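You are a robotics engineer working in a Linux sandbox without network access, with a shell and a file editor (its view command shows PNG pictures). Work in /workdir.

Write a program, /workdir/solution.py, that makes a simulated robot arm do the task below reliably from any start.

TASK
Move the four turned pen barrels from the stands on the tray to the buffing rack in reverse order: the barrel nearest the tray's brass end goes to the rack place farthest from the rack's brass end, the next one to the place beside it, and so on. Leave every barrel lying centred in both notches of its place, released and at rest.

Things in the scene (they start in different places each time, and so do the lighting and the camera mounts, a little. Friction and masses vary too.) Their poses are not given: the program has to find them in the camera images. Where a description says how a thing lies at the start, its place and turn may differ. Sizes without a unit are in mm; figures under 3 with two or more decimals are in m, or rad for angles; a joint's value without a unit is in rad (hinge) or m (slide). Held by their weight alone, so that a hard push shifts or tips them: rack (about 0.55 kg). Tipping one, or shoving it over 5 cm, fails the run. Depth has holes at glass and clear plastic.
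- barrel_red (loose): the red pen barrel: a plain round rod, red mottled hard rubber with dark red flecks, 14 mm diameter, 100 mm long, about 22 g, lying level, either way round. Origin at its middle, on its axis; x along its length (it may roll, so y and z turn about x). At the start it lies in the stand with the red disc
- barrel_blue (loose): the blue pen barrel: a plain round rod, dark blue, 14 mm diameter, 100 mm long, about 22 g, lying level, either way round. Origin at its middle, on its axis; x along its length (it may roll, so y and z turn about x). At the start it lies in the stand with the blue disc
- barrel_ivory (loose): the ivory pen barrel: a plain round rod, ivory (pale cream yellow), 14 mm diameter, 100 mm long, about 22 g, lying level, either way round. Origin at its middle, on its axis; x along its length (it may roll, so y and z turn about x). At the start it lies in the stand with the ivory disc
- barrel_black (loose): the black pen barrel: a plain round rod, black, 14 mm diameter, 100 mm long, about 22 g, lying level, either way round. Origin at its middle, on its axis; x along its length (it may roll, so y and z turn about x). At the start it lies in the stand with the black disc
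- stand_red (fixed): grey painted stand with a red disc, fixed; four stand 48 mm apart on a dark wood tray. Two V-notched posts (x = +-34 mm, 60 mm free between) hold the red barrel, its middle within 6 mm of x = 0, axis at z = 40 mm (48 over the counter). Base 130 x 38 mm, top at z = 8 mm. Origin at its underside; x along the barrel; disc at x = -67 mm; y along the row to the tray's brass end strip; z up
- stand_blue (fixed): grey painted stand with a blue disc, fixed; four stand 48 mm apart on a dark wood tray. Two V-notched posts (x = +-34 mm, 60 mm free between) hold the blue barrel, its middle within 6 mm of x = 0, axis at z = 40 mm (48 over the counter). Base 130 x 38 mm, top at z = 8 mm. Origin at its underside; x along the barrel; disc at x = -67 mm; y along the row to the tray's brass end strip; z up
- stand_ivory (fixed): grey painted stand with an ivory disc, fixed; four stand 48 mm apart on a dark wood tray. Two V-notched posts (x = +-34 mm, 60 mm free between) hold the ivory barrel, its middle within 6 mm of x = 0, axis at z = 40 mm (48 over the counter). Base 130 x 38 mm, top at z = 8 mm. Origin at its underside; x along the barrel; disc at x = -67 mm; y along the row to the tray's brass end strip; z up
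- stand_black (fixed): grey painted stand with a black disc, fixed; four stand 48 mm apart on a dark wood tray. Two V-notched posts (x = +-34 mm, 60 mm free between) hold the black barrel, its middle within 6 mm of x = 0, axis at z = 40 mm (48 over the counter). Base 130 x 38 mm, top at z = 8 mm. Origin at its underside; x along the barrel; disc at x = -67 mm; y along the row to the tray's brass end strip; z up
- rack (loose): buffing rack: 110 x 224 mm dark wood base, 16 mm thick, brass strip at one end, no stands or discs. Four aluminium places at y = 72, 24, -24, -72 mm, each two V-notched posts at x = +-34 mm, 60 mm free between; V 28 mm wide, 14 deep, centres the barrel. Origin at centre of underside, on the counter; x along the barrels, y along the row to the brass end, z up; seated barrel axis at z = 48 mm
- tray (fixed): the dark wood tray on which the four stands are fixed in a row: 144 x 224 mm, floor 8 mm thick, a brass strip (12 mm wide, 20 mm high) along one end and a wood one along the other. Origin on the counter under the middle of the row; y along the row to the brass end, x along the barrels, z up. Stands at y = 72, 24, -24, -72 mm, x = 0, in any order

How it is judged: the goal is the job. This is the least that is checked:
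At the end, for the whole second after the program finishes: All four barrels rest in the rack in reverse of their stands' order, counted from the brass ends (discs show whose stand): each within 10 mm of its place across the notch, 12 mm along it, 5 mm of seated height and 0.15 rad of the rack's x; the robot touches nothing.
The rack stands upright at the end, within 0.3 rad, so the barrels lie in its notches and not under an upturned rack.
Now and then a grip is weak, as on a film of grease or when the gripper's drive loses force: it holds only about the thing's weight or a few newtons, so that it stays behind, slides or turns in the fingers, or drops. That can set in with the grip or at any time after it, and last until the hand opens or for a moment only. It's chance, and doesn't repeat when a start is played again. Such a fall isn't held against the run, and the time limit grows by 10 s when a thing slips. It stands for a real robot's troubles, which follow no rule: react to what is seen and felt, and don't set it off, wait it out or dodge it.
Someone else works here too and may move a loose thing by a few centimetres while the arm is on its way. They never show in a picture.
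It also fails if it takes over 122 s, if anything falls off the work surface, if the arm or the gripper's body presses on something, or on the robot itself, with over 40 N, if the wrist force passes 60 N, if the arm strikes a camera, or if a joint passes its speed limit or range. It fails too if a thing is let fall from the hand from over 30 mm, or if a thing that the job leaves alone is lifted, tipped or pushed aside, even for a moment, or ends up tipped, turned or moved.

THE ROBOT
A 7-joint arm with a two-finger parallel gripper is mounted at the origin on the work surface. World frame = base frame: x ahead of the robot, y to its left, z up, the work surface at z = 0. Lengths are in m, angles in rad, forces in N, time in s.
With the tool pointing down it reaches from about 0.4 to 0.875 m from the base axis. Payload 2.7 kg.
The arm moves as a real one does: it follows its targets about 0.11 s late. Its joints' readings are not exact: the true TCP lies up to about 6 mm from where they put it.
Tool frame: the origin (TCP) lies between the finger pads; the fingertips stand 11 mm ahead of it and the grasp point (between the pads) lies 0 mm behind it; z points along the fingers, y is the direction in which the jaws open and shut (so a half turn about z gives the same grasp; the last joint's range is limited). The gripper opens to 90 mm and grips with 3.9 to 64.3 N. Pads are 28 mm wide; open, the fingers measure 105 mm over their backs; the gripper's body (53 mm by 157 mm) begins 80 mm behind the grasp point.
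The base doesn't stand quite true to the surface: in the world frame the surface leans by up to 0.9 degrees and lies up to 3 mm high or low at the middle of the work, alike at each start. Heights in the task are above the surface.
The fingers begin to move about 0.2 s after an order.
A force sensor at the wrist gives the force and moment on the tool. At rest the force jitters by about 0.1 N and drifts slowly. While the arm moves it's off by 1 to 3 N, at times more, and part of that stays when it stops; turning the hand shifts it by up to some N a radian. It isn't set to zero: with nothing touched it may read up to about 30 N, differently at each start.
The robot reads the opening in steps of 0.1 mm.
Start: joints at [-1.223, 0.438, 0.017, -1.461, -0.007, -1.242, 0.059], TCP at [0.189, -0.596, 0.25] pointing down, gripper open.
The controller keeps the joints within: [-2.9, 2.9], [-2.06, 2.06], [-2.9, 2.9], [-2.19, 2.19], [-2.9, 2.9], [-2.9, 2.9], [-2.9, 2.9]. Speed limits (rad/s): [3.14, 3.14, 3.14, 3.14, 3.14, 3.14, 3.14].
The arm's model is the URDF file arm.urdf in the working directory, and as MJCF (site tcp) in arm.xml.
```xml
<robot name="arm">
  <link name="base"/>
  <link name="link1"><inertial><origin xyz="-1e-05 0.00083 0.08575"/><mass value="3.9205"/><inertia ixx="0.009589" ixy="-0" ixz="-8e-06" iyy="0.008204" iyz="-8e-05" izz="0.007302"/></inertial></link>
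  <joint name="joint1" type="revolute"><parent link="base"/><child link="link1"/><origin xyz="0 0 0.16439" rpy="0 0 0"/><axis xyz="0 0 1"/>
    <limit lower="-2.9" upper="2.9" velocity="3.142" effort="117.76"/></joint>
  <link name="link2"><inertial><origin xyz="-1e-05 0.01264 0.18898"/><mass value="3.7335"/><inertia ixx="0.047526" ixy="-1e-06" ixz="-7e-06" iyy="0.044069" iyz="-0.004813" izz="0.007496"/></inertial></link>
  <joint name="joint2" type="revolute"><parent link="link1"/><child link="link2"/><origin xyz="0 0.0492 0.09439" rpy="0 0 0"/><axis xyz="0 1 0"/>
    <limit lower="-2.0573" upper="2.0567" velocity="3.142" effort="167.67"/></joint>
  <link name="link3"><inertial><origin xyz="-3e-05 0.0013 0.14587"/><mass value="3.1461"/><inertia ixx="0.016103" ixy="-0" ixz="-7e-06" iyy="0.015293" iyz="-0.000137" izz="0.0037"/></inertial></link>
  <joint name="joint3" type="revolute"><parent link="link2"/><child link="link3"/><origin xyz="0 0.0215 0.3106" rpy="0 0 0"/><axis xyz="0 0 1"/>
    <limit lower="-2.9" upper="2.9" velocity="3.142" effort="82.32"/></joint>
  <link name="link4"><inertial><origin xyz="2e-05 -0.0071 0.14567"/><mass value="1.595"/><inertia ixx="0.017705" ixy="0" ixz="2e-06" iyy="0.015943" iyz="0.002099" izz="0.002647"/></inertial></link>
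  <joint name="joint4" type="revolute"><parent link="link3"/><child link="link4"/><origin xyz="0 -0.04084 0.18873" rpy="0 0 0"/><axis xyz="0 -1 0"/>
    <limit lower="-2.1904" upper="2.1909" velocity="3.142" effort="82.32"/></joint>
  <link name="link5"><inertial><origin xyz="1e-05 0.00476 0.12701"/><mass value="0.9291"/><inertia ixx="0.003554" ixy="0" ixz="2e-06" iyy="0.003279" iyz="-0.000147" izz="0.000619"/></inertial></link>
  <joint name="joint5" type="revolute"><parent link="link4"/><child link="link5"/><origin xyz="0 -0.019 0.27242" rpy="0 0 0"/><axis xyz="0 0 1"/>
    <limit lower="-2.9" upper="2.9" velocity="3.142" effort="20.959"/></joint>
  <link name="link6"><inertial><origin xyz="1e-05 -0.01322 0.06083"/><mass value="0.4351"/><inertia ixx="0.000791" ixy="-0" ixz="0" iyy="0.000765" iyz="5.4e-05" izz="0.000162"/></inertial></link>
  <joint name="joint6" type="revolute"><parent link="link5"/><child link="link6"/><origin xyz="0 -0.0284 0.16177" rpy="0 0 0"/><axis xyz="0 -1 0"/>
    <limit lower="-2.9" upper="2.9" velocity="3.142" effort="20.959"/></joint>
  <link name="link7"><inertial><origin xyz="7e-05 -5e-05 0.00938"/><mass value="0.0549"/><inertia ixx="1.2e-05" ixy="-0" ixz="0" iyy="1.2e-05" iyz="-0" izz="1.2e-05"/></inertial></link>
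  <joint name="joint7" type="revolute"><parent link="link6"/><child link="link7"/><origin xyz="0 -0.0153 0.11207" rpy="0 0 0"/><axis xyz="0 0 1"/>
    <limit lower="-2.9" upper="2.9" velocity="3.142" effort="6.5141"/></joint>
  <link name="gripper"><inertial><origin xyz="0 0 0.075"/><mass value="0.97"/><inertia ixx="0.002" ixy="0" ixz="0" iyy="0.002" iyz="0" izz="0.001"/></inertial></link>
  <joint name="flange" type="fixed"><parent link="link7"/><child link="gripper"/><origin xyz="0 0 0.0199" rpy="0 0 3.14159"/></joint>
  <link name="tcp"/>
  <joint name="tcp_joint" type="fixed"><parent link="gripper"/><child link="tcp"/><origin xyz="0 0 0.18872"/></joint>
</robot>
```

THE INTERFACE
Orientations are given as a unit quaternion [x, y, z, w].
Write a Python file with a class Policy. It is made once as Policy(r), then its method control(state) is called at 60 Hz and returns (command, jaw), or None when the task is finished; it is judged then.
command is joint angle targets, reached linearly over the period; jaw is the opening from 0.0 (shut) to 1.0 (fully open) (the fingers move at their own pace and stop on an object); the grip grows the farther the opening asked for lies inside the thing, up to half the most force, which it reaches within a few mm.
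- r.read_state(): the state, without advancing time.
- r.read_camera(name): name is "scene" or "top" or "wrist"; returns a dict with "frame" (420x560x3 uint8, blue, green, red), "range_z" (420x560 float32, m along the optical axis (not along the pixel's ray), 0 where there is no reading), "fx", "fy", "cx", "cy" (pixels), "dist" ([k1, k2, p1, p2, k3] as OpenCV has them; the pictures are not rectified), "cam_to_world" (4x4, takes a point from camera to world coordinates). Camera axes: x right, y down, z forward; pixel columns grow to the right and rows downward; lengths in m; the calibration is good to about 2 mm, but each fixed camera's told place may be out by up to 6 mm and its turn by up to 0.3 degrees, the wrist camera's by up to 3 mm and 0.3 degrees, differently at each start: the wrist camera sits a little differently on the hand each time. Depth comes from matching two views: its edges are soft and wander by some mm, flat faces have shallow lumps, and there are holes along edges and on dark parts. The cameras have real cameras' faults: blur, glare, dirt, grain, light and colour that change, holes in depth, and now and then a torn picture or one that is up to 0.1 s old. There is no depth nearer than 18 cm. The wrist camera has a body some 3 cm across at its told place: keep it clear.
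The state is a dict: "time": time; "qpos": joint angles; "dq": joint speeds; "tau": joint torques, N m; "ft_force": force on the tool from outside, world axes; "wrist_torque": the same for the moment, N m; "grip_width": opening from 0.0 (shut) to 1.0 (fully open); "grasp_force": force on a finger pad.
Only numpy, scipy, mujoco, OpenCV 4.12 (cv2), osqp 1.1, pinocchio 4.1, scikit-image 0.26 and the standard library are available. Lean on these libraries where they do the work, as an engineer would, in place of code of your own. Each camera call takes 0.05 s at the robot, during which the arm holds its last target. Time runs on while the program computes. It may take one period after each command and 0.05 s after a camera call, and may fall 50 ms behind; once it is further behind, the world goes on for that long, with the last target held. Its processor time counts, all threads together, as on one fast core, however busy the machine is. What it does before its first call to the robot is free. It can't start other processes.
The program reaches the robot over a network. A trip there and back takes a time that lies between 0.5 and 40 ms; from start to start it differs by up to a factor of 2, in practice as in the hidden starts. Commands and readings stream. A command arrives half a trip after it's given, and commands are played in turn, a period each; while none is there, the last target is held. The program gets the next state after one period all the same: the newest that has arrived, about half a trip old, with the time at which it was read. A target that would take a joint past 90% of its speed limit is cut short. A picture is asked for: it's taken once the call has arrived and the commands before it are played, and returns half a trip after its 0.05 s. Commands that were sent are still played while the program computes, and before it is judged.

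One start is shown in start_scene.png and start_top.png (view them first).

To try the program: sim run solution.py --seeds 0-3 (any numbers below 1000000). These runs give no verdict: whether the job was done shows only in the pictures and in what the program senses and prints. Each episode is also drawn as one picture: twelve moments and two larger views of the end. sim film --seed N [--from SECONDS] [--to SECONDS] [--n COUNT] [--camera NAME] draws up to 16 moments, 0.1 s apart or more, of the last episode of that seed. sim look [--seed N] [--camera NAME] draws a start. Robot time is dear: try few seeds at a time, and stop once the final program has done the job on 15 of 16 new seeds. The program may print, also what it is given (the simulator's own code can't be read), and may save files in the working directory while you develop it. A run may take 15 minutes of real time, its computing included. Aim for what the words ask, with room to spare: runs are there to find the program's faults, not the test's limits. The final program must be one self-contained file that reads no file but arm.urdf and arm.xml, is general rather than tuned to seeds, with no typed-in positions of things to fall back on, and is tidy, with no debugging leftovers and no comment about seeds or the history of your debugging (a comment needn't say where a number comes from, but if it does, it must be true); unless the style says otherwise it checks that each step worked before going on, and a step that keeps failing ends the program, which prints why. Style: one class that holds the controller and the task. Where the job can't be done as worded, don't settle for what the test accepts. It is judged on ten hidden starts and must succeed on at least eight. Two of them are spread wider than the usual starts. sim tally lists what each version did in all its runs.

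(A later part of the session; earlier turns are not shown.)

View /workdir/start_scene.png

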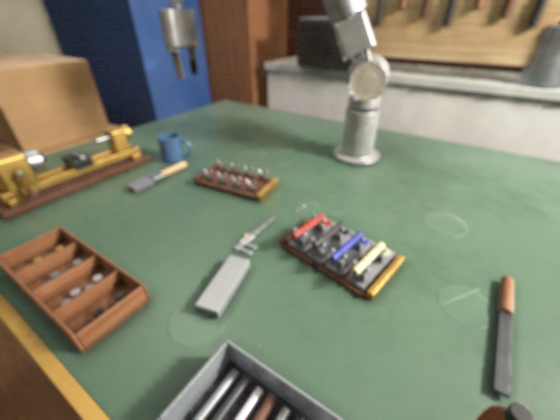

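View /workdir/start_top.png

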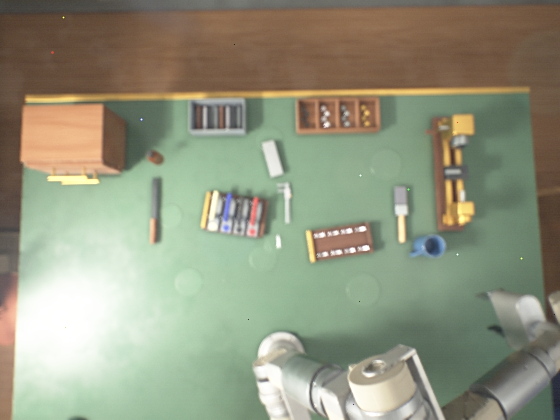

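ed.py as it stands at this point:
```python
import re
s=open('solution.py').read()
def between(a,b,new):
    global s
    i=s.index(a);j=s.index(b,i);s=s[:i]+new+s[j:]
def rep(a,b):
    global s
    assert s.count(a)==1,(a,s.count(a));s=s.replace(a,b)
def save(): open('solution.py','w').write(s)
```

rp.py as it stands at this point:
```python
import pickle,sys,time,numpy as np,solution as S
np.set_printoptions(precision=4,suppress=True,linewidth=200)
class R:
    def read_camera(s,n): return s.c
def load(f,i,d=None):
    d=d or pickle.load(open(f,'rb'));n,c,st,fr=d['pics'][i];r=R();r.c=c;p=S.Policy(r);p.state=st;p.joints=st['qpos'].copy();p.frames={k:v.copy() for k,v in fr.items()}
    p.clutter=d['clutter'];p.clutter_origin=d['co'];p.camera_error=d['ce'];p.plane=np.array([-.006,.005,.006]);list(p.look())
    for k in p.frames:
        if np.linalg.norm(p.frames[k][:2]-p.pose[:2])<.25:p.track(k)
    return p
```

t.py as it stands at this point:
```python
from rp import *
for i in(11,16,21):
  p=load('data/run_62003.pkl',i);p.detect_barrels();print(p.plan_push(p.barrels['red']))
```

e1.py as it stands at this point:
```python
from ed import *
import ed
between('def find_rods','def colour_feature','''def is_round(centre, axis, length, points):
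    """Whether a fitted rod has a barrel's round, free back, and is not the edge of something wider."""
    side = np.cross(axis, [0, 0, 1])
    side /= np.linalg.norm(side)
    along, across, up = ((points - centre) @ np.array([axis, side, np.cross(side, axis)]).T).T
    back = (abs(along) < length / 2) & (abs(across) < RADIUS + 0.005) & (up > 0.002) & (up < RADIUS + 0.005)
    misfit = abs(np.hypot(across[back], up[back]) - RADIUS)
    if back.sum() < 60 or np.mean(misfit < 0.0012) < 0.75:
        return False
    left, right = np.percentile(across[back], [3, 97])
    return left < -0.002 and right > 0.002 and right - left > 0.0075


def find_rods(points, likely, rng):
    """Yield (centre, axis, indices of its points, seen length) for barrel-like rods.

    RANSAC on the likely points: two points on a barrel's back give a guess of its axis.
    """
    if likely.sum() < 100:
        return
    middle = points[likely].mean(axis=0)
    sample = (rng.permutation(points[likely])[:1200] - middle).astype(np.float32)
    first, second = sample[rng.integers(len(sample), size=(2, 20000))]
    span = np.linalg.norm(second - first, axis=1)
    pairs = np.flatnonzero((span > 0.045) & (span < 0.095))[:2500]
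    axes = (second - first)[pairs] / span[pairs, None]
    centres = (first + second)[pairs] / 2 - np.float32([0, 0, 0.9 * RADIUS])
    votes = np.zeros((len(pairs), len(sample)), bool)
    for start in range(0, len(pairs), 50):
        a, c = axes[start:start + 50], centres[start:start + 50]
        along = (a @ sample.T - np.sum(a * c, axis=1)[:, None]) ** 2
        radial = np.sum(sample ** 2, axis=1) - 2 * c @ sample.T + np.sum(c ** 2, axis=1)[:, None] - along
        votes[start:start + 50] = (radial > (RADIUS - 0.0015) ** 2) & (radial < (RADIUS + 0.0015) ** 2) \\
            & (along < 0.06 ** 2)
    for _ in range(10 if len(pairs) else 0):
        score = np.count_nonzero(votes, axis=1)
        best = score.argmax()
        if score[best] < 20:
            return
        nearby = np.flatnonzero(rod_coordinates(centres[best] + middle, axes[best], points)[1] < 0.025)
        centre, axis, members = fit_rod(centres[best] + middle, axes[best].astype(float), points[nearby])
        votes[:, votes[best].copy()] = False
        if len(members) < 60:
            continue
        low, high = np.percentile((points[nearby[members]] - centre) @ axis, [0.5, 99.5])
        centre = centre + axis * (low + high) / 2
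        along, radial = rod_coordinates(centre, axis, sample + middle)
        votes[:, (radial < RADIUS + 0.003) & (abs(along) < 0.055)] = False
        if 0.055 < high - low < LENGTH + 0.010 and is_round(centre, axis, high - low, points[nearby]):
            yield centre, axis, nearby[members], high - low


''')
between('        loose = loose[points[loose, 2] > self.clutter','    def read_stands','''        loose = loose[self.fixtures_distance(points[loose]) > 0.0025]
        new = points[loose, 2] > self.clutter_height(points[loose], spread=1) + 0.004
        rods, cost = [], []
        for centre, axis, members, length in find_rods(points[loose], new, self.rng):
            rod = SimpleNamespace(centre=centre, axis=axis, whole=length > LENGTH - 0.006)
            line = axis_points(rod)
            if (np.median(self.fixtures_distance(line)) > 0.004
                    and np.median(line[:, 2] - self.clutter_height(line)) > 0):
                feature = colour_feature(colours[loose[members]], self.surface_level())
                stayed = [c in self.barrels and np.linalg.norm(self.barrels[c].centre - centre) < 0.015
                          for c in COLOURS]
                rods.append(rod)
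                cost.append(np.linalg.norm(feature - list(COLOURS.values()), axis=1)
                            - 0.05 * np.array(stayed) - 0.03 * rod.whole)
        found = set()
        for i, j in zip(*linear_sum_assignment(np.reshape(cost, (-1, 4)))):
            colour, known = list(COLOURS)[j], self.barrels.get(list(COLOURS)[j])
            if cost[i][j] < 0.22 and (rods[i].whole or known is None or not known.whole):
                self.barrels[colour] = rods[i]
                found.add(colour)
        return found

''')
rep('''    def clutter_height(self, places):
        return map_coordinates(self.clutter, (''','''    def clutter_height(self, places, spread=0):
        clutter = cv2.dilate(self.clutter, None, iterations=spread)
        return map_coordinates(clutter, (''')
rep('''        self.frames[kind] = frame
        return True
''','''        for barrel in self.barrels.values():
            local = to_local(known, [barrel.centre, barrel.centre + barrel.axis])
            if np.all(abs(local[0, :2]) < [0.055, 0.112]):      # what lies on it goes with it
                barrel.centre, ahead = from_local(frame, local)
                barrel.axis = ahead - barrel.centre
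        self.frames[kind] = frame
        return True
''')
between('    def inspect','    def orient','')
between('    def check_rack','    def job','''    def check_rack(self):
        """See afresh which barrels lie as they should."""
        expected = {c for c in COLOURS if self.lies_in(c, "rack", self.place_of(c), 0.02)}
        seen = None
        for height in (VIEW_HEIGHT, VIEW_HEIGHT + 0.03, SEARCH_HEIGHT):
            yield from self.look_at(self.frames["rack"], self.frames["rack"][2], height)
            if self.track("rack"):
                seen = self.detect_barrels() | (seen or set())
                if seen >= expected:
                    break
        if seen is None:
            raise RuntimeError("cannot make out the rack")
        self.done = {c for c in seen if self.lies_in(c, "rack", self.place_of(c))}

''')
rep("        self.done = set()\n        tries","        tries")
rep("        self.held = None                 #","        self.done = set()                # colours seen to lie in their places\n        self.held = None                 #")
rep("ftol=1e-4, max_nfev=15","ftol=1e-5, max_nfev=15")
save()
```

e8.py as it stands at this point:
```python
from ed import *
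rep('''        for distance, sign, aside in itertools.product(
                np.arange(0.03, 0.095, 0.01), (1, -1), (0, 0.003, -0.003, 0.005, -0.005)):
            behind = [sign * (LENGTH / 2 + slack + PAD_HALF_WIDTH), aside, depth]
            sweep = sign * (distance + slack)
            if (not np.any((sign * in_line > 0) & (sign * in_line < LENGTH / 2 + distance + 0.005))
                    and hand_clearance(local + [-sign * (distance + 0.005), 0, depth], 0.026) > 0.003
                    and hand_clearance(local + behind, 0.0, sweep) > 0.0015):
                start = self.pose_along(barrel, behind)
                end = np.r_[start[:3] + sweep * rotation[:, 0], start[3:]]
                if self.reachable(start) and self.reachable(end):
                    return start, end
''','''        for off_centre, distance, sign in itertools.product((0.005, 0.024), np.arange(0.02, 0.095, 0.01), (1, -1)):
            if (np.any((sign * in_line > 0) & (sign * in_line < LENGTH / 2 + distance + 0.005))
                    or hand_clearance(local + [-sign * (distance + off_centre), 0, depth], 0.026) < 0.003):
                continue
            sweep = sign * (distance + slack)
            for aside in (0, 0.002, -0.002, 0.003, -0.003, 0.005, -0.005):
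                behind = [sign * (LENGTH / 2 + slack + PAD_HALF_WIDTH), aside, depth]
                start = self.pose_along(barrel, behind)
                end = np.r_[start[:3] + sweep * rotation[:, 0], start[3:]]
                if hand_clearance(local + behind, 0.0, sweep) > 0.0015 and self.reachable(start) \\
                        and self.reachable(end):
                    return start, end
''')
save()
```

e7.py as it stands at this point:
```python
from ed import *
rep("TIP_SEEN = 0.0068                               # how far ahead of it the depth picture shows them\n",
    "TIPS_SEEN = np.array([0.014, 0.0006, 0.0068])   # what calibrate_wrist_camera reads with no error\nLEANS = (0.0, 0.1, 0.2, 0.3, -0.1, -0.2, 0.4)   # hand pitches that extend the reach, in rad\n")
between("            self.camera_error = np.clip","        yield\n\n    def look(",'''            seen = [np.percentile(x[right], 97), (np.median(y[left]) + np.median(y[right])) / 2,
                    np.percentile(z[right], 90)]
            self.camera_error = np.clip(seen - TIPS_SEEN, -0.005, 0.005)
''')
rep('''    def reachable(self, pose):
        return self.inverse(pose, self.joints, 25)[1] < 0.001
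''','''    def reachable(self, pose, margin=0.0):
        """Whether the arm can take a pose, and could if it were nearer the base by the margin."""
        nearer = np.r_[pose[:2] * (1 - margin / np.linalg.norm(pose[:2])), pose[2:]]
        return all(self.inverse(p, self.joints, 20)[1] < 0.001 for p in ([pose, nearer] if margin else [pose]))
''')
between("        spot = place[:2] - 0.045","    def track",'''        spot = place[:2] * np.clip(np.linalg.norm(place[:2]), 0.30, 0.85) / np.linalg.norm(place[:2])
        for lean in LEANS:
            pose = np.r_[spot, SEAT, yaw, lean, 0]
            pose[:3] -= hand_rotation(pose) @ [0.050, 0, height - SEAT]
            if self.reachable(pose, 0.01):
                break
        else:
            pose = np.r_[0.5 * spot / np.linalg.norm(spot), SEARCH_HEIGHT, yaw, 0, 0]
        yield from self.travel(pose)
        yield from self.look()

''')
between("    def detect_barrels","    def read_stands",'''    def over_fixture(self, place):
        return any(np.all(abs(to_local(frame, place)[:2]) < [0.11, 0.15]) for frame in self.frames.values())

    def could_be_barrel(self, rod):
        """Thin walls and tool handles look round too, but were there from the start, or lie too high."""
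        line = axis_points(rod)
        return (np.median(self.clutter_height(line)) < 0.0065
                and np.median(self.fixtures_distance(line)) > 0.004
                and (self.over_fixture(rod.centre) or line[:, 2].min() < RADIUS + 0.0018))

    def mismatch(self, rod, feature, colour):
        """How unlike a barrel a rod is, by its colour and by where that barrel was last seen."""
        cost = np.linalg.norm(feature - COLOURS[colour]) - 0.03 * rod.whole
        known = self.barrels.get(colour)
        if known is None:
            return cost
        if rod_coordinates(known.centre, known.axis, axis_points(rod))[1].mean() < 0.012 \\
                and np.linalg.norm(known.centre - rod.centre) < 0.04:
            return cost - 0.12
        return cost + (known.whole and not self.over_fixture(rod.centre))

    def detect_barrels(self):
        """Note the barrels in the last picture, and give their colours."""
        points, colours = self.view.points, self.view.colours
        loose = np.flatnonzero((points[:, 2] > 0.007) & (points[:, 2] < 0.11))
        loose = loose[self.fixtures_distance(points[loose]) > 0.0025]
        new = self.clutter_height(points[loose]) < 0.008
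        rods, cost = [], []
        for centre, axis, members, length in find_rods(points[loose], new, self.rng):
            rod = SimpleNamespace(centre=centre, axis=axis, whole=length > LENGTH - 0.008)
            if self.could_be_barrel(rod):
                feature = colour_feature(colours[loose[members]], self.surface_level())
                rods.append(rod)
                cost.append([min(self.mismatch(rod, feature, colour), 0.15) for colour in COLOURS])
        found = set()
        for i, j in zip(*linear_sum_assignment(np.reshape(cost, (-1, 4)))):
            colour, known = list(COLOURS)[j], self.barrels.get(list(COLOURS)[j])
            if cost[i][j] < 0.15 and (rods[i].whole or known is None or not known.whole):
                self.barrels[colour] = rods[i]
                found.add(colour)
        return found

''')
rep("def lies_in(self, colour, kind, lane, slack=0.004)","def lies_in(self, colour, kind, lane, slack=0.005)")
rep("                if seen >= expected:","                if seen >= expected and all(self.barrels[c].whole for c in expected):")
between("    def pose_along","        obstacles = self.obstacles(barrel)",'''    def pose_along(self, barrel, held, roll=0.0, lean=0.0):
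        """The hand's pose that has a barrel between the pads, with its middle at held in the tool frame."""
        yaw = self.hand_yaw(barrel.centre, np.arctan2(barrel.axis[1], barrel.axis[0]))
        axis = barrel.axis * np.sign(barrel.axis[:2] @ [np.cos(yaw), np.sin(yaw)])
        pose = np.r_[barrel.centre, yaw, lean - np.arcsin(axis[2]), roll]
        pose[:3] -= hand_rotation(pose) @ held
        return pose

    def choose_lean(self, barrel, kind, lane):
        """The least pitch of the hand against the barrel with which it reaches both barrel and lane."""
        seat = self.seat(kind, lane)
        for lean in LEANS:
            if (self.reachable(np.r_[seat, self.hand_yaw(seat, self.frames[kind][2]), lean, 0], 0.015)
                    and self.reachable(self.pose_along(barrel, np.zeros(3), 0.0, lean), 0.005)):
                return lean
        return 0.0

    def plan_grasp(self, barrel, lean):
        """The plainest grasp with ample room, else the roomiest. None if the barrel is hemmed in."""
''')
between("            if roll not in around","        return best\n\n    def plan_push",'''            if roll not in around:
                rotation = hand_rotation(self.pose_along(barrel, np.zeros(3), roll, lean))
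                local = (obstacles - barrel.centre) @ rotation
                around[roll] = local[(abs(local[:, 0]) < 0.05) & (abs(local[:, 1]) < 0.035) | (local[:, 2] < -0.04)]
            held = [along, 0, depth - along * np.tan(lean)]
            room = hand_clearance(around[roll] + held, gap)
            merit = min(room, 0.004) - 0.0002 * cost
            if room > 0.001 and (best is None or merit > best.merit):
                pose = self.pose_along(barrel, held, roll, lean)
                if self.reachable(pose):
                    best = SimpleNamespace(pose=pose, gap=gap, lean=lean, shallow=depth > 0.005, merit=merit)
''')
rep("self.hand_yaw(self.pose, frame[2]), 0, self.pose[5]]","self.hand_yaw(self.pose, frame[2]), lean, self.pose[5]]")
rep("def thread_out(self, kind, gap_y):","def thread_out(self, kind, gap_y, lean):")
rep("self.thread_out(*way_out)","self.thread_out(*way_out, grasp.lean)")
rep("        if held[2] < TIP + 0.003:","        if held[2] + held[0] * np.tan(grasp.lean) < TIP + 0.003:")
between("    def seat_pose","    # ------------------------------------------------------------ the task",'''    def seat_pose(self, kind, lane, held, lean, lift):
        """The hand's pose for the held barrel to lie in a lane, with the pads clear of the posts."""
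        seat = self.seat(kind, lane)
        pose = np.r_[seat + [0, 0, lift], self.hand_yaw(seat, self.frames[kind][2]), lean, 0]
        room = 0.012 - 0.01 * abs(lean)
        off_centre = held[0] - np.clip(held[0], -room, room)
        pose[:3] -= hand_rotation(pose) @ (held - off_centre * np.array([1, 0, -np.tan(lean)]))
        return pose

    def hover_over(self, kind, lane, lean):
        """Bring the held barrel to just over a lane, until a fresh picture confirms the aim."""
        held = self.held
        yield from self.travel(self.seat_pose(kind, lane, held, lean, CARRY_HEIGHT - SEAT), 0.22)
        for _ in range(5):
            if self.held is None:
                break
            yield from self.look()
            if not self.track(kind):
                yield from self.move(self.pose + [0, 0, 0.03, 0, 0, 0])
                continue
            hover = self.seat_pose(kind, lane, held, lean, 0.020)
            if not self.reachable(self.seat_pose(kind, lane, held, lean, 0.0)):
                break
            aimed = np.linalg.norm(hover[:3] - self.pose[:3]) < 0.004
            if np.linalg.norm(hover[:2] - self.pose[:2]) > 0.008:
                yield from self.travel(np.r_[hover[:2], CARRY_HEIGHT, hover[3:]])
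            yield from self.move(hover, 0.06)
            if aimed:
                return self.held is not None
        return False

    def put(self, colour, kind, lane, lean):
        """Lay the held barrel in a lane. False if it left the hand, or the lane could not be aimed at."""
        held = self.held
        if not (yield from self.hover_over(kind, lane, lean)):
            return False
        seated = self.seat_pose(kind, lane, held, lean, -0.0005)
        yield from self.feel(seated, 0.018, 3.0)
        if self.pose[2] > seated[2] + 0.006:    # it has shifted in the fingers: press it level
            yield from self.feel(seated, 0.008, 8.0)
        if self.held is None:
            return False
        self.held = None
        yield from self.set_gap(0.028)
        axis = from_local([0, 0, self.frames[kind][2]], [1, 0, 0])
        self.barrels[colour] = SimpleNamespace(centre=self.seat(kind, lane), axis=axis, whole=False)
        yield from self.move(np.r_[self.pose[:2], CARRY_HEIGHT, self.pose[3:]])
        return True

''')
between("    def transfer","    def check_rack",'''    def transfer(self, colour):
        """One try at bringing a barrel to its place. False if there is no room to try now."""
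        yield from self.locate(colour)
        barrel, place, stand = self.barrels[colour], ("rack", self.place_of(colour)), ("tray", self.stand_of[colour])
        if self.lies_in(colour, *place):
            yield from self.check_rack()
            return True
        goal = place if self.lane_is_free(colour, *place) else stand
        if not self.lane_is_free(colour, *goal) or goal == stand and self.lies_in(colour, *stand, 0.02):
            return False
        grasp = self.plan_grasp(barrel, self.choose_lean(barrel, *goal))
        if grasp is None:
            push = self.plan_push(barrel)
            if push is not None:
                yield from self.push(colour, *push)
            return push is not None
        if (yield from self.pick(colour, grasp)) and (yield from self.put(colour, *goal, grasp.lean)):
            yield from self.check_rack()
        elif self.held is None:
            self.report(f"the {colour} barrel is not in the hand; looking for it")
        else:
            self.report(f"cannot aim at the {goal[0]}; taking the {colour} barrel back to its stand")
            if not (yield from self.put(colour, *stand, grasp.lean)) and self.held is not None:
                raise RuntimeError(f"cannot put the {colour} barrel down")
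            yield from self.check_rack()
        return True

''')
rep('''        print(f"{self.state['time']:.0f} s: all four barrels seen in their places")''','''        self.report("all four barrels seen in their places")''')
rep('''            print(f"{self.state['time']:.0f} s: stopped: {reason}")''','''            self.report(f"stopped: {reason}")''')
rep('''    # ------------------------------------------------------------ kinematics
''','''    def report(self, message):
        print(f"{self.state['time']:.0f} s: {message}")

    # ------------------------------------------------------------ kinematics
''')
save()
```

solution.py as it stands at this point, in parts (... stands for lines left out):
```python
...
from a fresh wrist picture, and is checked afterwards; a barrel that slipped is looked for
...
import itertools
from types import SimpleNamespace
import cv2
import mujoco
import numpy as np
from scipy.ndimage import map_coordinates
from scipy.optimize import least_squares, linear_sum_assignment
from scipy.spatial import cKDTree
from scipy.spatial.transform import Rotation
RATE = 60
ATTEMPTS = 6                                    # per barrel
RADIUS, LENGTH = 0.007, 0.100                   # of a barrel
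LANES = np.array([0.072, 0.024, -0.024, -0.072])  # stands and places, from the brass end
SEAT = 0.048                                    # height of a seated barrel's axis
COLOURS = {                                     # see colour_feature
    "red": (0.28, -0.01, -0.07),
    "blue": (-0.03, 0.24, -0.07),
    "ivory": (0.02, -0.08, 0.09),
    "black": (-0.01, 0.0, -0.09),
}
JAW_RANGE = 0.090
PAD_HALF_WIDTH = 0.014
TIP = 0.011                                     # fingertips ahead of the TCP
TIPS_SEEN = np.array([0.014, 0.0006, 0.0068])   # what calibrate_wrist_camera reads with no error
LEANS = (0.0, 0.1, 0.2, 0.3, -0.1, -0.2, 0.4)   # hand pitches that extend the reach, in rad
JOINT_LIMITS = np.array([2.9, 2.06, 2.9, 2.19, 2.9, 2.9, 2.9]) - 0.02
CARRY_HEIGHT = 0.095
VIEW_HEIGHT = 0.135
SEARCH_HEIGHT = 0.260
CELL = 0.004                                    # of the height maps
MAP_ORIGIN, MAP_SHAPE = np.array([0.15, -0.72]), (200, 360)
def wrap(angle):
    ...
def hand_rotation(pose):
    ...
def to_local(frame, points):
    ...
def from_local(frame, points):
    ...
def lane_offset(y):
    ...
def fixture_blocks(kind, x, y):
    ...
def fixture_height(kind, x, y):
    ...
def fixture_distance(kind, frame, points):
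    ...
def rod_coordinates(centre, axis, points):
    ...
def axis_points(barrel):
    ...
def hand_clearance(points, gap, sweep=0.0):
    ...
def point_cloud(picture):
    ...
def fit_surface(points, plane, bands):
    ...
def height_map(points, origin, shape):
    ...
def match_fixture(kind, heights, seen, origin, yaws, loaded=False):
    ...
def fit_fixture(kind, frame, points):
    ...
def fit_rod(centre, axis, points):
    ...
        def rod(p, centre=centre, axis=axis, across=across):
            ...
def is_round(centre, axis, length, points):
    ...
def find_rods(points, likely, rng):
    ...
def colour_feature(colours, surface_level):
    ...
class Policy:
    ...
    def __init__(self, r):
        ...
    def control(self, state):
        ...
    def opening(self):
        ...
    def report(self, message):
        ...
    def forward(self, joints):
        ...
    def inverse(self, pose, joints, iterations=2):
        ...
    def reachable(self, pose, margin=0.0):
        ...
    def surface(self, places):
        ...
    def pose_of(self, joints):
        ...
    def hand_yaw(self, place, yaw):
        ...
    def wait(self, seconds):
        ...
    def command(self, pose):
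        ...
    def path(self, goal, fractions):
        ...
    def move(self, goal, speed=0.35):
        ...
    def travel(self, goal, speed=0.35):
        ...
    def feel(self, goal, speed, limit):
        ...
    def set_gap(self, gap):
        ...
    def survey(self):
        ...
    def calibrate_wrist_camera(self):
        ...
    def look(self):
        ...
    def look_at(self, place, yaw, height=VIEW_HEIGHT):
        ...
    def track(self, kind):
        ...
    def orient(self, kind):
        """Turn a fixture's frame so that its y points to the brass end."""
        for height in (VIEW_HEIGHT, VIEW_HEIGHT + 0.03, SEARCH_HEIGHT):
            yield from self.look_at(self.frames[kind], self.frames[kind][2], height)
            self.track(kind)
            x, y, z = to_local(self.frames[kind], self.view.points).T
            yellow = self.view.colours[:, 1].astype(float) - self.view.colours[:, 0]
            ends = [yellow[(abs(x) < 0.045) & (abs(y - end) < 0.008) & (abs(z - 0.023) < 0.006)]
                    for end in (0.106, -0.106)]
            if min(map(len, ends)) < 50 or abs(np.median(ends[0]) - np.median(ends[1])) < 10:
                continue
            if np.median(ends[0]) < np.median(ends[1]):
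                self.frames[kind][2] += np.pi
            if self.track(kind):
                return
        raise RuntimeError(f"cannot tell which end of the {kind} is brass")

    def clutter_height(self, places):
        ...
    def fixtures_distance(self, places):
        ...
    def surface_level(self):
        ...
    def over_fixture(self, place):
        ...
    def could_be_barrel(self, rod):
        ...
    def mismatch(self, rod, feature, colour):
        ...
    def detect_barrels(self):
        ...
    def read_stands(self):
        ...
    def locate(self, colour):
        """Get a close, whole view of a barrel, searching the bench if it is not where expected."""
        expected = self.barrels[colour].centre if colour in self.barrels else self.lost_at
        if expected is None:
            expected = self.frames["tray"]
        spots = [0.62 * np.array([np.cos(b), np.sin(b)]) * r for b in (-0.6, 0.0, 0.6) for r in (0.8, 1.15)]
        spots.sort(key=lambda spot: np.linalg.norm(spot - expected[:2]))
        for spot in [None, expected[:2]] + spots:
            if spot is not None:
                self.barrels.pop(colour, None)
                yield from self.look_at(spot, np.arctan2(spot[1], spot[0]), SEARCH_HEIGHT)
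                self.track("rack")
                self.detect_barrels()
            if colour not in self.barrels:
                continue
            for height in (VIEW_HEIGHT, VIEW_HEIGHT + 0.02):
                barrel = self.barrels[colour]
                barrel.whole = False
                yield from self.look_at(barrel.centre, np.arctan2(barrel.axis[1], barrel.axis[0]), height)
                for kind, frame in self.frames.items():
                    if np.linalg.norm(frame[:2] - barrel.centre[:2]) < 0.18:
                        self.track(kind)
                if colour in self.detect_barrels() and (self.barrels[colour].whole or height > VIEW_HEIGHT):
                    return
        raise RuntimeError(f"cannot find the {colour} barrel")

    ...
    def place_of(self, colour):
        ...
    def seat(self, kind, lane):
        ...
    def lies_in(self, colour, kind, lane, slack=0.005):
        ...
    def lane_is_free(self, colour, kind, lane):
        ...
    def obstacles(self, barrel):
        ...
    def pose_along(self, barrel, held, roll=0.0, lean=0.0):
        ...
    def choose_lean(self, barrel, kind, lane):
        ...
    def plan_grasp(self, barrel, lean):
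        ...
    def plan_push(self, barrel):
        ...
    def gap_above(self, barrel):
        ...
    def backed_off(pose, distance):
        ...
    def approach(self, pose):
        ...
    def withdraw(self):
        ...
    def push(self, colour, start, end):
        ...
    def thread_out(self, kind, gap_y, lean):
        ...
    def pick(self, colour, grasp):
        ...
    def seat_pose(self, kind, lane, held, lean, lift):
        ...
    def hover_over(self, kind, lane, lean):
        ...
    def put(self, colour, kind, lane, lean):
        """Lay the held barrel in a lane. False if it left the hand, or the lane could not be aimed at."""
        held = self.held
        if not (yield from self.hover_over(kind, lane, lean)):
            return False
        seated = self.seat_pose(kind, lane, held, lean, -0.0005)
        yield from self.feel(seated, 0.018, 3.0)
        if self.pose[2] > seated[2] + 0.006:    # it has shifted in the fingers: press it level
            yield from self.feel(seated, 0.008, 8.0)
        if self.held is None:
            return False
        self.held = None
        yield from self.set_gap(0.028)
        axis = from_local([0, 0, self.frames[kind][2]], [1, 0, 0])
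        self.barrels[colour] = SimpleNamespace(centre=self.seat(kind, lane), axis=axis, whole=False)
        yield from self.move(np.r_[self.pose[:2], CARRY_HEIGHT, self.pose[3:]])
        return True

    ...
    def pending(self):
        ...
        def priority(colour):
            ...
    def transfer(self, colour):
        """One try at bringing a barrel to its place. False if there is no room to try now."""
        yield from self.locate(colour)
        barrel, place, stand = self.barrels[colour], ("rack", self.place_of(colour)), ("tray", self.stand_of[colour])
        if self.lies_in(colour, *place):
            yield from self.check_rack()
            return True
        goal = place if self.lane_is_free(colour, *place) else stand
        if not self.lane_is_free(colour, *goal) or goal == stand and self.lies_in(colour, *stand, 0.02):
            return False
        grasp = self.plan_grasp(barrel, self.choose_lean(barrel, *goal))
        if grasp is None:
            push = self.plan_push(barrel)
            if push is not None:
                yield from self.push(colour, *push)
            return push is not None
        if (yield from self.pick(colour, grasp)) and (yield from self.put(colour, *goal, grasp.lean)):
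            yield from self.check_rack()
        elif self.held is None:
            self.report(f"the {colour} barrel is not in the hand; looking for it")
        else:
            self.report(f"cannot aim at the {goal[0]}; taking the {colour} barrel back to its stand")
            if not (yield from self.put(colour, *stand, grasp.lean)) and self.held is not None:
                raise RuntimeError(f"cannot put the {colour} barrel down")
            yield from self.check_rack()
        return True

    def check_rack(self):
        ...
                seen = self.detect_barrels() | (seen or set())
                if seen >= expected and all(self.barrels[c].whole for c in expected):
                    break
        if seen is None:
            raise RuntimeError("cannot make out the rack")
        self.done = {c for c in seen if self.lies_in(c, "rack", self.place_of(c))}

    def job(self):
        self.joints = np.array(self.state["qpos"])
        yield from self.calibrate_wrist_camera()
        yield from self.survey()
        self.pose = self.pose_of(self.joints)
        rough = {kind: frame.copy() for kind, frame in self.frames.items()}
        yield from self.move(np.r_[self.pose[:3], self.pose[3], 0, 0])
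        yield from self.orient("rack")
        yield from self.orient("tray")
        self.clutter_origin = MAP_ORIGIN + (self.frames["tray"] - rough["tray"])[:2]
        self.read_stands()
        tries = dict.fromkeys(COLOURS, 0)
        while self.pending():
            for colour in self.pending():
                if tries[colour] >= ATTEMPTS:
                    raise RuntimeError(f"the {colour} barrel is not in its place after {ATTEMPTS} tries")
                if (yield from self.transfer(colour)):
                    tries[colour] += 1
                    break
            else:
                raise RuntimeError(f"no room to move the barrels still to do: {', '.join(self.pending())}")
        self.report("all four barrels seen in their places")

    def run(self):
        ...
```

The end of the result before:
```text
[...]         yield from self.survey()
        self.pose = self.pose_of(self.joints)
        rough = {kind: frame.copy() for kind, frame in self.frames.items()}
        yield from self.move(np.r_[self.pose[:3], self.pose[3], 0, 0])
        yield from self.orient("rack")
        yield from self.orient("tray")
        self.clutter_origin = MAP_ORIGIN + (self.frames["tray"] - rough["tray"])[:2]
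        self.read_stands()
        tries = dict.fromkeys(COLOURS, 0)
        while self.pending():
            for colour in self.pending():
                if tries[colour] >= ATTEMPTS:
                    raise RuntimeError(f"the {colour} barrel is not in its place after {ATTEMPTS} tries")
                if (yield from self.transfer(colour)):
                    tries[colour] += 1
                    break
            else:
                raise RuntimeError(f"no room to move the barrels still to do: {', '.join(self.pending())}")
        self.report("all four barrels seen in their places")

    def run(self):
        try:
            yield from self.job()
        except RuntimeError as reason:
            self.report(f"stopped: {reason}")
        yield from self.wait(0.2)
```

```bash
cd /workdir; cat > e9.py <<'E'
from ed import *
rep("(abs(y - end) < 0.008) & (abs(z - 0.023) < 0.006)]","(abs(y - end) < 0.014) & (abs(z - 0.0235) < 0.005)]")
rep('''        if self.pose[2] > seated[2] + 0.006:    # it has shifted in the fingers: press it level
''','''        if self.held is not None and self.pose[2] > seated[2] + 0.006:
            self.report(f"the {colour} barrel has shifted in the fingers; pressing it level")
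''')
rep('''        spots = [0.62 * np.array([np.cos(b), np.sin(b)]) * r for b in (-0.6, 0.0, 0.6) for r in (0.8, 1.15)]
''','''        spots = [radius * np.array([np.cos(bearing), np.sin(bearing)])      # views that cover the reach
                 for bearing in (-0.6, 0.0, 0.6) for radius in (0.48, 0.70)]
''')
rep("or goal == stand and self.lies_in(colour, *stand, 0.02):","or (goal == stand and self.lies_in(colour, *stand, 0.02)):")
rep('''        votes[start:start + 50] = (radial > (RADIUS - 0.0015) ** 2) & (radial < (RADIUS + 0.0015) ** 2) \\
            & (along < 0.06 ** 2)
''','''        votes[start:start + 50] = (abs(np.sqrt(abs(radial)) - RADIUS) < 0.0015) & (along < 0.06 ** 2)
''')
rep('''                if hand_clearance(local + behind, 0.0, sweep) > 0.0015 and self.reachable(start) \\
                        and self.reachable(end):
''','''                if hand_clearance(local + behind, 0.0, sweep) > 0.0015 and all(map(self.reachable, (start, end))):
''')
rep('''        if rod_coordinates(known.centre, known.axis, axis_points(rod))[1].mean() < 0.012 \\
                and np.linalg.norm(known.centre - rod.centre) < 0.04:
''','''        along, radial = rod_coordinates(known.centre, known.axis, axis_points(rod))
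        if radial.mean() < 0.012 and abs(along.mean()) < 0.04:
''')
rep('''    def job(self):
''','''    def job(self):
        """Survey the scene, then move barrels until one view of the rack shows all four in place."""
''')
save()
E
python3 e9.py; sed -n '/^class Policy/,/def obstacles/p' solution.py; cat > t.py <<'E'
from rp import *
import glob
def nop(*a): 
    return
    yield
for f in sorted(glob.glob('data/old/run_*'))[:14]:
    d=pickle.load(open(f,'rb'));out=[]
    if d['pics'][4][0]!='top': continue
    for k,i in(('rack',6),('tray',7)):
        p=load(0,i,d);good=p.frames[k].copy();p.look_at=nop
        p.frames[k]=good+[.01,-.01,np.pi+.05];list(p.orient(k));e=p.frames[k]-good;e[2]=S.wrap(e[2]);out.append((e*1e3).round(1))
    p.read_stands();a=dict(p.stand_of);p.barrels={};p.detect_barrels=lambda:0;p.read_stands();print(f,out,'discs alone agree:',a==p.stand_of)
E
OPENBLAS_NUM_THREADS=1 python3 t.py; python3 -m pyflakes solution.py 2>&1|head; awk 'length>120' solution.py
```

```text
class Policy:
    """The task is a generator that yields once per control period."""

    def __init__(self, r):
        cv2.setNumThreads(1)
        self.robot = r
        self.model = mujoco.MjModel.from_xml_path("arm.xml")
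        self.data = mujoco.MjData(self.model)
        self.rng = np.random.default_rng(0)
        self.state = None
        self.joints = None               # commanded
        self.pose = None                 # commanded
        self.gap = JAW_RANGE             # commanded
        self.plane = np.zeros(3)         # work surface, as last seen
        self.camera_error = np.zeros(3)  # of the wrist camera's place, in the tool frame
        self.clutter = None              # height map of all that is to be left alone
        self.clutter_origin = MAP_ORIGIN
        self.frames = {}                 # "tray" and "rack": (x, y, yaw)
        self.view = None                 # points and colours of the last wrist picture
        self.barrels = {}                # colour: where it was last seen
        self.stand_of = {}               # colour: index of its stand
        self.done = set()                # colours seen to lie in their places
        self.held = None                 # the held barrel's middle in the tool frame
        self.lost_at = None              # where the hand was when the barrel left it
        self.steps = self.run()

    def control(self, state):
        self.state = state
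        if self.held is not None and self.opening() < RADIUS:
            self.held, self.lost_at = None, self.pose[:3].copy()
        try:
            next(self.steps)
        except StopIteration:
            return None
        return self.joints, self.gap / JAW_RANGE

    def opening(self):
        return self.state["grip_width"] * JAW_RANGE

    def report(self, message):
        print(f"{self.state['time']:.0f} s: {message}")

    # ------------------------------------------------------------ kinematics

    def forward(self, joints):
        self.data.qpos[:] = joints
        mujoco.mj_kinematics(self.model, self.data)
        site = self.data.site("tcp")
        return site.xpos.copy(), site.xmat.reshape(3, 3).copy()

    def inverse(self, pose, joints, iterations=2):
        """Damped least squares, with the elbow kept upright. Gives joints and what error is left."""
        goal, rotation = pose[:3] + [0, 0, self.surface(pose)], hand_rotation(pose)
        jacobian = np.zeros((6, 7))
        for _ in range(iterations):
            position, actual = self.forward(joints)
            error = np.r_[goal - position, Rotation.from_matrix(rotation @ actual.T).as_rotvec()]
            mujoco.mj_comPos(self.model, self.data)
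            mujoco.mj_jacSite(self.model, self.data, jacobian[:3], jacobian[3:], 0)
            posture = -0.01 * joints * np.eye(7)[2]
            step = posture + jacobian.T @ np.linalg.solve(
                jacobian @ jacobian.T + 1e-5 * np.eye(6), error - jacobian @ posture)
            step /= max(1.0, abs(step).max() / 0.2)
            joints = np.clip(joints + step, -JOINT_LIMITS, JOINT_LIMITS)
        return joints, np.linalg.norm(error)

    def reachable(self, pose, margin=0.0):
        """Whether the arm can take a pose, and could if it were nearer the base by the margin."""
        nearer = np.r_[pose[:2] * (1 - margin / np.linalg.norm(pose[:2])), pose[2:]]
        return all(self.inverse(p, self.joints, 20)[1] < 0.001 for p in ([pose, nearer] if margin else [pose]))

    def surface(self, places):
        return np.asarray(places)[..., :2] @ self.plane[:2] + self.plane[2]

    def pose_of(self, joints):
        position, rotation = self.forward(joints)
        yaw, pitch, roll = Rotation.from_matrix(rotation).as_euler("ZYX")
        return np.r_[position[:2], position[2] - self.surface(position), yaw, pitch, wrap(roll - np.pi)]

    def hand_yaw(self, place, yaw):
        """Of the two yaws that suit a barrel, the one nearer the present, if the wrist allows."""
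        twist = wrap(np.array([yaw, yaw + np.pi]) - np.arctan2(place[1], place[0]))
        present = wrap(self.pose[3] - np.arctan2(self.pose[1], self.pose[0]))
        return wrap(yaw + np.pi * np.argmin(abs(twist - present) + 10 * (abs(twist) > 2.0)))

    # ------------------------------------------------------------ motion

    def wait(self, seconds):
        for _ in range(round(seconds * RATE)):
            yield

    def command(self, pose):
        self.joints, error = self.inverse(pose, self.joints)
        self.pose = pose
        if error > 0.02:
            raise RuntimeError(f"cannot reach {pose[:3].round(3)}")

    def path(self, goal, fractions):
        """Poses on the way to a goal, swinging round the base so as to stay within reach."""
        ends = []
        for pose in (self.pose, goal):
            bearing = np.arctan2(pose[1], pose[0])
            ends.append(np.r_[np.hypot(*pose[:2]), bearing, pose[2], wrap(pose[3] - bearing), pose[4:]])
        radius, bearing, height, twist, pitch, roll = (ends[0] + np.outer(fractions, ends[1] - ends[0])).T
        return np.c_[radius * np.cos(bearing), radius * np.sin(bearing), height, bearing + twist, pitch, roll]

    def move(self, goal, speed=0.35):
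        """Minimum-jerk move at no more than the given mean speed."""
        steps = np.diff(self.path(goal, np.linspace(0, 1, 11)), axis=0)
        distance = np.linalg.norm(steps[:, :3], axis=1).sum()
        turn = np.linalg.norm(steps[:, 3:], axis=1).sum()
        count = int(RATE * max(distance / speed, np.sqrt(distance * 5), turn / 0.9, np.sqrt(turn * 0.8), 0.1))
        u = np.arange(1, count + 1) / count
        for pose in self.path(goal, u ** 3 * (10 - 15 * u + 6 * u * u)):
            self.command(pose)
            yield

    def travel(self, goal, speed=0.35):
        """Go to a pose, high enough for the fingers and the hand's body to clear everything."""
        cells = np.argwhere(self.clutter > 0.03)
        heights = self.clutter[tuple(cells.T)]
        route = cKDTree(self.path(goal, np.linspace(0, 1, 40))[:, :2])
        distance = route.query(self.clutter_origin + (cells + 0.5) * CELL)[0]
        floor = max(heights[distance < 0.07].max(initial=0) + 0.035,
                    heights[distance < 0.12].max(initial=0) - 0.040, CARRY_HEIGHT)
        if self.pose[2] < floor - 0.005:
            yield from self.move(np.r_[self.pose[:2], floor, self.pose[3:]])
        if goal[2] < floor - 0.005:
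            yield from self.move(np.r_[goal[:2], floor, goal[3:]], speed)
        yield from self.move(goal, speed)

    def feel(self, goal, speed, limit):
        """Creep to a pose. If the force changes by more than the limit, stop and give that change."""
        yield from self.wait(0.15)
        readings = []
        for _ in range(5):
            readings.append(self.state["ft_force"])
            yield
        bias = np.mean(readings, axis=0)
        way = np.linalg.norm(goal[:3] - self.pose[:3]) + 0.05 * abs(wrap(goal[3] - self.pose[3]))
        count = max(int(RATE * way / speed), 1)
        progress = np.clip(np.arange(-5, count + 16) / count, 0, 1)
        for pose in self.path(goal, np.convolve(progress, np.ones(6) / 6, "valid")):
            self.command(pose)
            yield
            force = self.state["ft_force"] - bias
            if np.linalg.norm(force) > limit:
                self.command(np.r_[self.pose_of(self.state["qpos"])[:3] + [0, 0, 0.0005], pose[3:]])
                yield from self.wait(0.15)
                return force
        return None

    def set_gap(self, gap):
        """Order the fingers and wait until they stop."""
        self.gap = gap
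        yield from self.wait(0.3)
        for _ in range(20):
            before = self.opening()
            yield from self.wait(0.07)
            if abs(self.opening() - before) < 0.0003:
                return

    # ------------------------------------------------------------ seeing

    def survey(self):
        """Find the surface, the tray, the rack and the clutter with the top camera."""
        for _ in range(3):
            points = np.vstack([point_cloud(self.robot.read_camera("top"))[0] for _ in range(2)])
            self.forward(self.joints)
            links = np.vstack([self.data.xpos, self.data.site_xpos])
            arm = cKDTree(np.linspace(links[:-1], links[1:], 6).reshape(-1, 3))
            points = points[np.all((points[:, :2] > MAP_ORIGIN)
                                   & (points[:, :2] < MAP_ORIGIN + CELL * np.array(MAP_SHAPE)), axis=1)]
            points = points[arm.query(points, distance_upper_bound=0.15)[0] > 0.15]
            self.plane = fit_surface(points, np.zeros(3), (0.012, 0.008, 0.005, 0.004))
            points[:, 2] -= self.surface(points)
            heights, seen = height_map(points, MAP_ORIGIN, MAP_SHAPE)
            self.clutter = heights.copy()
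            cells = np.moveaxis(np.indices(MAP_SHAPE), 0, -1).reshape(-1, 2)
            cells = np.c_[MAP_ORIGIN + (cells + 0.5) * CELL, np.zeros(len(cells))]
            worst = 0.0
            for kind, half_width in (("rack", 0.066), ("tray", 0.090)):
                self.frames[kind], error = match_fixture(
                    kind, heights, seen, MAP_ORIGIN, np.radians(np.arange(-90, 90, 6)), kind == "tray")
                worst = max(worst, error)
                x, y, _ = to_local(self.frames[kind], cells).T
                self.clutter[((abs(x) < half_width) & (abs(y) < 0.120)).reshape(MAP_SHAPE)] = 0
            yield
            if worst < 0.3:
                return
        raise RuntimeError("the top camera does not show both the tray and the rack")

    def calibrate_wrist_camera(self):
        """Measure the error in the camera's place on the open fingertips, which its depth just reaches."""
        position, rotation = self.forward(self.state["qpos"])
        points = np.vstack([point_cloud(self.robot.read_camera("wrist"))[0] for _ in range(4)])
        x, y, z = ((points - position) @ rotation).T
        tips = (abs(x) < 0.022) & (abs(abs(y) - 0.048) < 0.012) & (z < TIP + 0.008)
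        left, right = tips & (y < 0), tips & (y > 0)
        if min(left.sum(), right.sum()) > 40:
            seen = [np.percentile(x[right], 97), (np.median(y[left]) + np.median(y[right])) / 2,
                    np.percentile(z[right], 90)]
            self.camera_error = np.clip(seen - TIPS_SEEN, -0.005, 0.005)
        yield

    def look(self):
        """Take a wrist picture at rest."""
        yield from self.wait(0.3)
        points, colours = point_cloud(self.robot.read_camera("wrist"))
        position, rotation = self.forward(self.state["qpos"])
        points -= rotation @ self.camera_error
        x, y, z = ((points - position) @ rotation).T
        keep = (abs(x) > 0.022) | (abs(y) > 0.065) | (z > 0.026)
        points, colours = points[keep], colours[keep]
        self.plane = fit_surface(points, self.plane, (0.004, 0.002, 0.0015))
        points[:, 2] -= self.surface(points)
        self.view = SimpleNamespace(points=points, colours=colours)
        self.pose = self.pose_of(self.joints)

    def look_at(self, place, yaw, height=VIEW_HEIGHT):
        """Take a wrist picture with a place in clear view, ahead of the fingers."""
        yaw = self.hand_yaw(place, yaw)
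        spot = place[:2] * np.clip(np.linalg.norm(place[:2]), 0.30, 0.85) / np.linalg.norm(place[:2])
        for lean in LEANS:
            pose = np.r_[spot, SEAT, yaw, lean, 0]
            pose[:3] -= hand_rotation(pose) @ [0.050, 0, height - SEAT]
            if self.reachable(pose, 0.01):
                break
        else:
            pose = np.r_[0.5 * spot / np.linalg.norm(spot), SEARCH_HEIGHT, yaw, 0, 0]
        yield from self.travel(pose)
        yield from self.look()

    def track(self, kind):
        """Update a fixture's frame from the last picture. False if it is not seen well."""
        known, points = self.frames[kind], self.view.points
        origin = known[:2] - 55 * CELL
        rough, _ = match_fixture(kind, *height_map(points[::2], origin, (110, 110)), origin,
                                 known[2] + np.linspace(-0.4, 0.4, 11))
        frame = None if rough is None else fit_fixture(kind, rough, points)
        if frame is None:
            return False
        for barrel in self.barrels.values():
            local = to_local(known, [barrel.centre, barrel.centre + barrel.axis])
            if np.all(abs(local[0, :2]) < [0.055, 0.112]):      # what lies on it goes with it
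                barrel.centre, ahead = from_local(frame, local)
                barrel.axis = ahead - barrel.centre
        self.frames[kind] = frame
        return True

    def orient(self, kind):
        """Turn a fixture's frame so that its y points to the brass end."""
        for height in (VIEW_HEIGHT, VIEW_HEIGHT + 0.03, SEARCH_HEIGHT):
            yield from self.look_at(self.frames[kind], self.frames[kind][2], height)
            self.track(kind)
            x, y, z = to_local(self.frames[kind], self.view.points).T
            yellow = self.view.colours[:, 1].astype(float) - self.view.colours[:, 0]
            ends = [yellow[(abs(x) < 0.045) & (abs(y - end) < 0.014) & (abs(z - 0.0235) < 0.005)]
                    for end in (0.106, -0.106)]
            if min(map(len, ends)) < 50 or abs(np.median(ends[0]) - np.median(ends[1])) < 10:
                continue
            if np.median(ends[0]) < np.median(ends[1]):
                self.frames[kind][2] += np.pi
            if self.track(kind):
                return
        raise RuntimeError(f"cannot tell which end of the {kind} is brass")

    def clutter_height(self, places):
        return map_coordinates(self.clutter, ((places[:, :2] - self.clutter_origin) / CELL - 0.5).T, order=1)

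    def fixtures_distance(self, places):
        return np.min([fixture_distance(kind, frame, places) for kind, frame in self.frames.items()], axis=0)

    def surface_level(self):
        """Brightness of the work surface in the last picture."""
        return np.median(self.view.colours[abs(self.view.points[:, 2]) < 0.003, 1]) + 1.0

    def over_fixture(self, place):
        return any(np.all(abs(to_local(frame, place)[:2]) < [0.11, 0.15]) for frame in self.frames.values())

    def could_be_barrel(self, rod):
        """Thin walls and tool handles look round too, but were there from the start, or lie too high."""
        line = axis_points(rod)
        return (np.median(self.clutter_height(line)) < 0.0065
                and np.median(self.fixtures_distance(line)) > 0.004
                and (self.over_fixture(rod.centre) or line[:, 2].min() < RADIUS + 0.0018))

    def mismatch(self, rod, feature, colour):
        """How unlike a barrel a rod is, by its colour and by where that barrel was last seen."""
        cost = np.linalg.norm(feature - COLOURS[colour]) - 0.03 * rod.whole
        known = self.barrels.get(colour)
        if known is None:
            return cost
        along, radial = rod_coordinates(known.centre, known.axis, axis_points(rod))
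        if radial.mean() < 0.012 and abs(along.mean()) < 0.04:
            return cost - 0.12
        return cost + (known.whole and not self.over_fixture(rod.centre))

    def detect_barrels(self):
        """Note the barrels in the last picture, and give their colours."""
        points, colours = self.view.points, self.view.colours
        loose = np.flatnonzero((points[:, 2] > 0.007) & (points[:, 2] < 0.11))
        loose = loose[self.fixtures_distance(points[loose]) > 0.0025]
        new = self.clutter_height(points[loose]) < 0.008
        rods, cost = [], []
        for centre, axis, members, length in find_rods(points[loose], new, self.rng):
            rod = SimpleNamespace(centre=centre, axis=axis, whole=length > LENGTH - 0.008)
            if self.could_be_barrel(rod):
                feature = colour_feature(colours[loose[members]], self.surface_level())
                rods.append(rod)
                cost.append([min(self.mismatch(rod, feature, colour), 0.15) for colour in COLOURS])
        found = set()
        for i, j in zip(*linear_sum_assignment(np.reshape(cost, (-1, 4)))):
            colour, known = list(COLOURS)[j], self.barrels.get(list(COLOURS)[j])
            if cost[i][j] < 0.15 and (rods[i].whole or known is None or not known.whole):
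                self.barrels[colour] = rods[i]
                found.add(colour)
        return found

    def read_stands(self):
        """Tell whose stand is whose: by the barrel in it, or by its disc if it is empty."""
        self.detect_barrels()
        local = to_local(self.frames["tray"], self.view.points)
        cost = np.zeros((4, 4))
        for stand, y in enumerate(LANES):
            disc = np.linalg.norm(local - [-0.067, y, 0.017], axis=1) < 0.010
            if disc.sum() > 20:
                feature = colour_feature(self.view.colours[disc], self.surface_level())
                cost[stand] = np.linalg.norm(feature - list(COLOURS.values()), axis=1)
            cost[stand] -= [self.lies_in(colour, "tray", stand, 0.02) for colour in COLOURS]
        self.stand_of = {list(COLOURS)[j]: i for i, j in zip(*linear_sum_assignment(cost))}

    def locate(self, colour):
        """Get a close, whole view of a barrel, searching the bench if it is not where expected."""
        expected = self.barrels[colour].centre if colour in self.barrels else self.lost_at
        if expected is None:
            expected = self.frames["tray"]
        spots = [radius * np.array([np.cos(bearing), np.sin(bearing)])      # views that cover the reach
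                 for bearing in (-0.6, 0.0, 0.6) for radius in (0.48, 0.70)]
        spots.sort(key=lambda spot: np.linalg.norm(spot - expected[:2]))
        for spot in [None, expected[:2]] + spots:
            if spot is not None:
                self.barrels.pop(colour, None)
                yield from self.look_at(spot, np.arctan2(spot[1], spot[0]), SEARCH_HEIGHT)
                self.track("rack")
                self.detect_barrels()
            if colour not in self.barrels:
                continue
            for height in (VIEW_HEIGHT, VIEW_HEIGHT + 0.02):
                barrel = self.barrels[colour]
                barrel.whole = False
                yield from self.look_at(barrel.centre, np.arctan2(barrel.axis[1], barrel.axis[0]), height)
                for kind, frame in self.frames.items():
                    if np.linalg.norm(frame[:2] - barrel.centre[:2]) < 0.18:
                        self.track(kind)
                if colour in self.detect_barrels() and (self.barrels[colour].whole or height > VIEW_HEIGHT):
                    return
        raise RuntimeError(f"cannot find the {colour} barrel")

    # ------------------------------------------------------------ judging the scene

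    def place_of(self, colour):
        return 3 - self.stand_of[colour]

    def seat(self, kind, lane):
        return from_local(self.frames[kind], [0, LANES[lane], SEAT])

    def lies_in(self, colour, kind, lane, slack=0.005):
        """Whether a barrel lies in both notches of a lane, centred to within the slack."""
        if colour not in self.barrels:
            return False
        x, y, z = to_local(self.frames[kind], axis_points(self.barrels[colour])).T
        return abs(x.mean()) < slack and abs(y - LANES[lane]).max() < 0.004 and abs(z - SEAT).max() < 0.0035

    def lane_is_free(self, colour, kind, lane):
        """Whether no other barrel lies in a lane or close beside it."""
        for other, barrel in self.barrels.items():
            x, y, _ = to_local(self.frames[kind], axis_points(barrel)).T
            if other != colour and np.any((abs(x) < 0.06) & (abs(y - LANES[lane]) < 0.032)):
                return False
        return True

    def obstacles(self, barrel):
data/old/run_48698.pkl [array([0.3, 0.1, 1.1]), array([-0.1, -0.1, -3.6])] discs alone agree: True
data/old/run_48837.pkl [array([ 0.2, -0.1,  0.1]), array([-0.1,  0.1, -2.8])] discs alone agree: True
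data/old/run_48847.pkl [array([-0.1,  0. ,  0.1]), array([ 0.2, -0.1,  0.4])] discs alone agree: True
data/old/run_49224.pkl [array([-0.1,  0.2, -0.6]), array([ 0. , -0.1, -2.7])] discs alone agree: True
data/old/run_55193.pkl [array([-0.3, -0.1,  1.7]), array([ 0.1, -0.1, -1.8])] discs alone agree: True
data/old/run_55455.pkl [array([0.3, 0.1, 0.7]), array([ 0.1,  0.1, -0.2])] discs alone agree: True
data/old/run_57292.pkl [array([-0.1,  0. ,  0.8]), array([-0.2,  0.1,  0.2])] discs alone agree: True
data/old/run_57380.pkl [array([0. , 0.1, 0.6]), array([-0.2,  0. , -1.9])] discs alone agree: True
data/old/run_58068.pkl [array([-0.1,  0. , -1.6]), array([-0.3, -0.1,  0.9])] discs alone agree: True
data/old/run_58354.pkl [array([-0.5,  0.2, -1.5]), array([ 0. , -0.1, -1. ])] discs alone agree: True
data/old/run_58366.pkl [array([-0.3,  0.1, -0.8]), array([-0.1, -0.1,  0.5])] discs alone agree: True
data/old/run_60513.pkl [array([-0. , -0. ,  0.4]), array([-0. , -0.1, -0.7])] discs alone agree: True
data/old/run_61218.pkl [array([ 0.2, -0. ,  0.6]), array([-0. ,  0. ,  0.5])] discs alone agree: True
data/old/run_62003.pkl [array([ 0.1, -0.1,  0.3]), array([-0.1, -0.1, -1.4])] discs alone agree: True
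```

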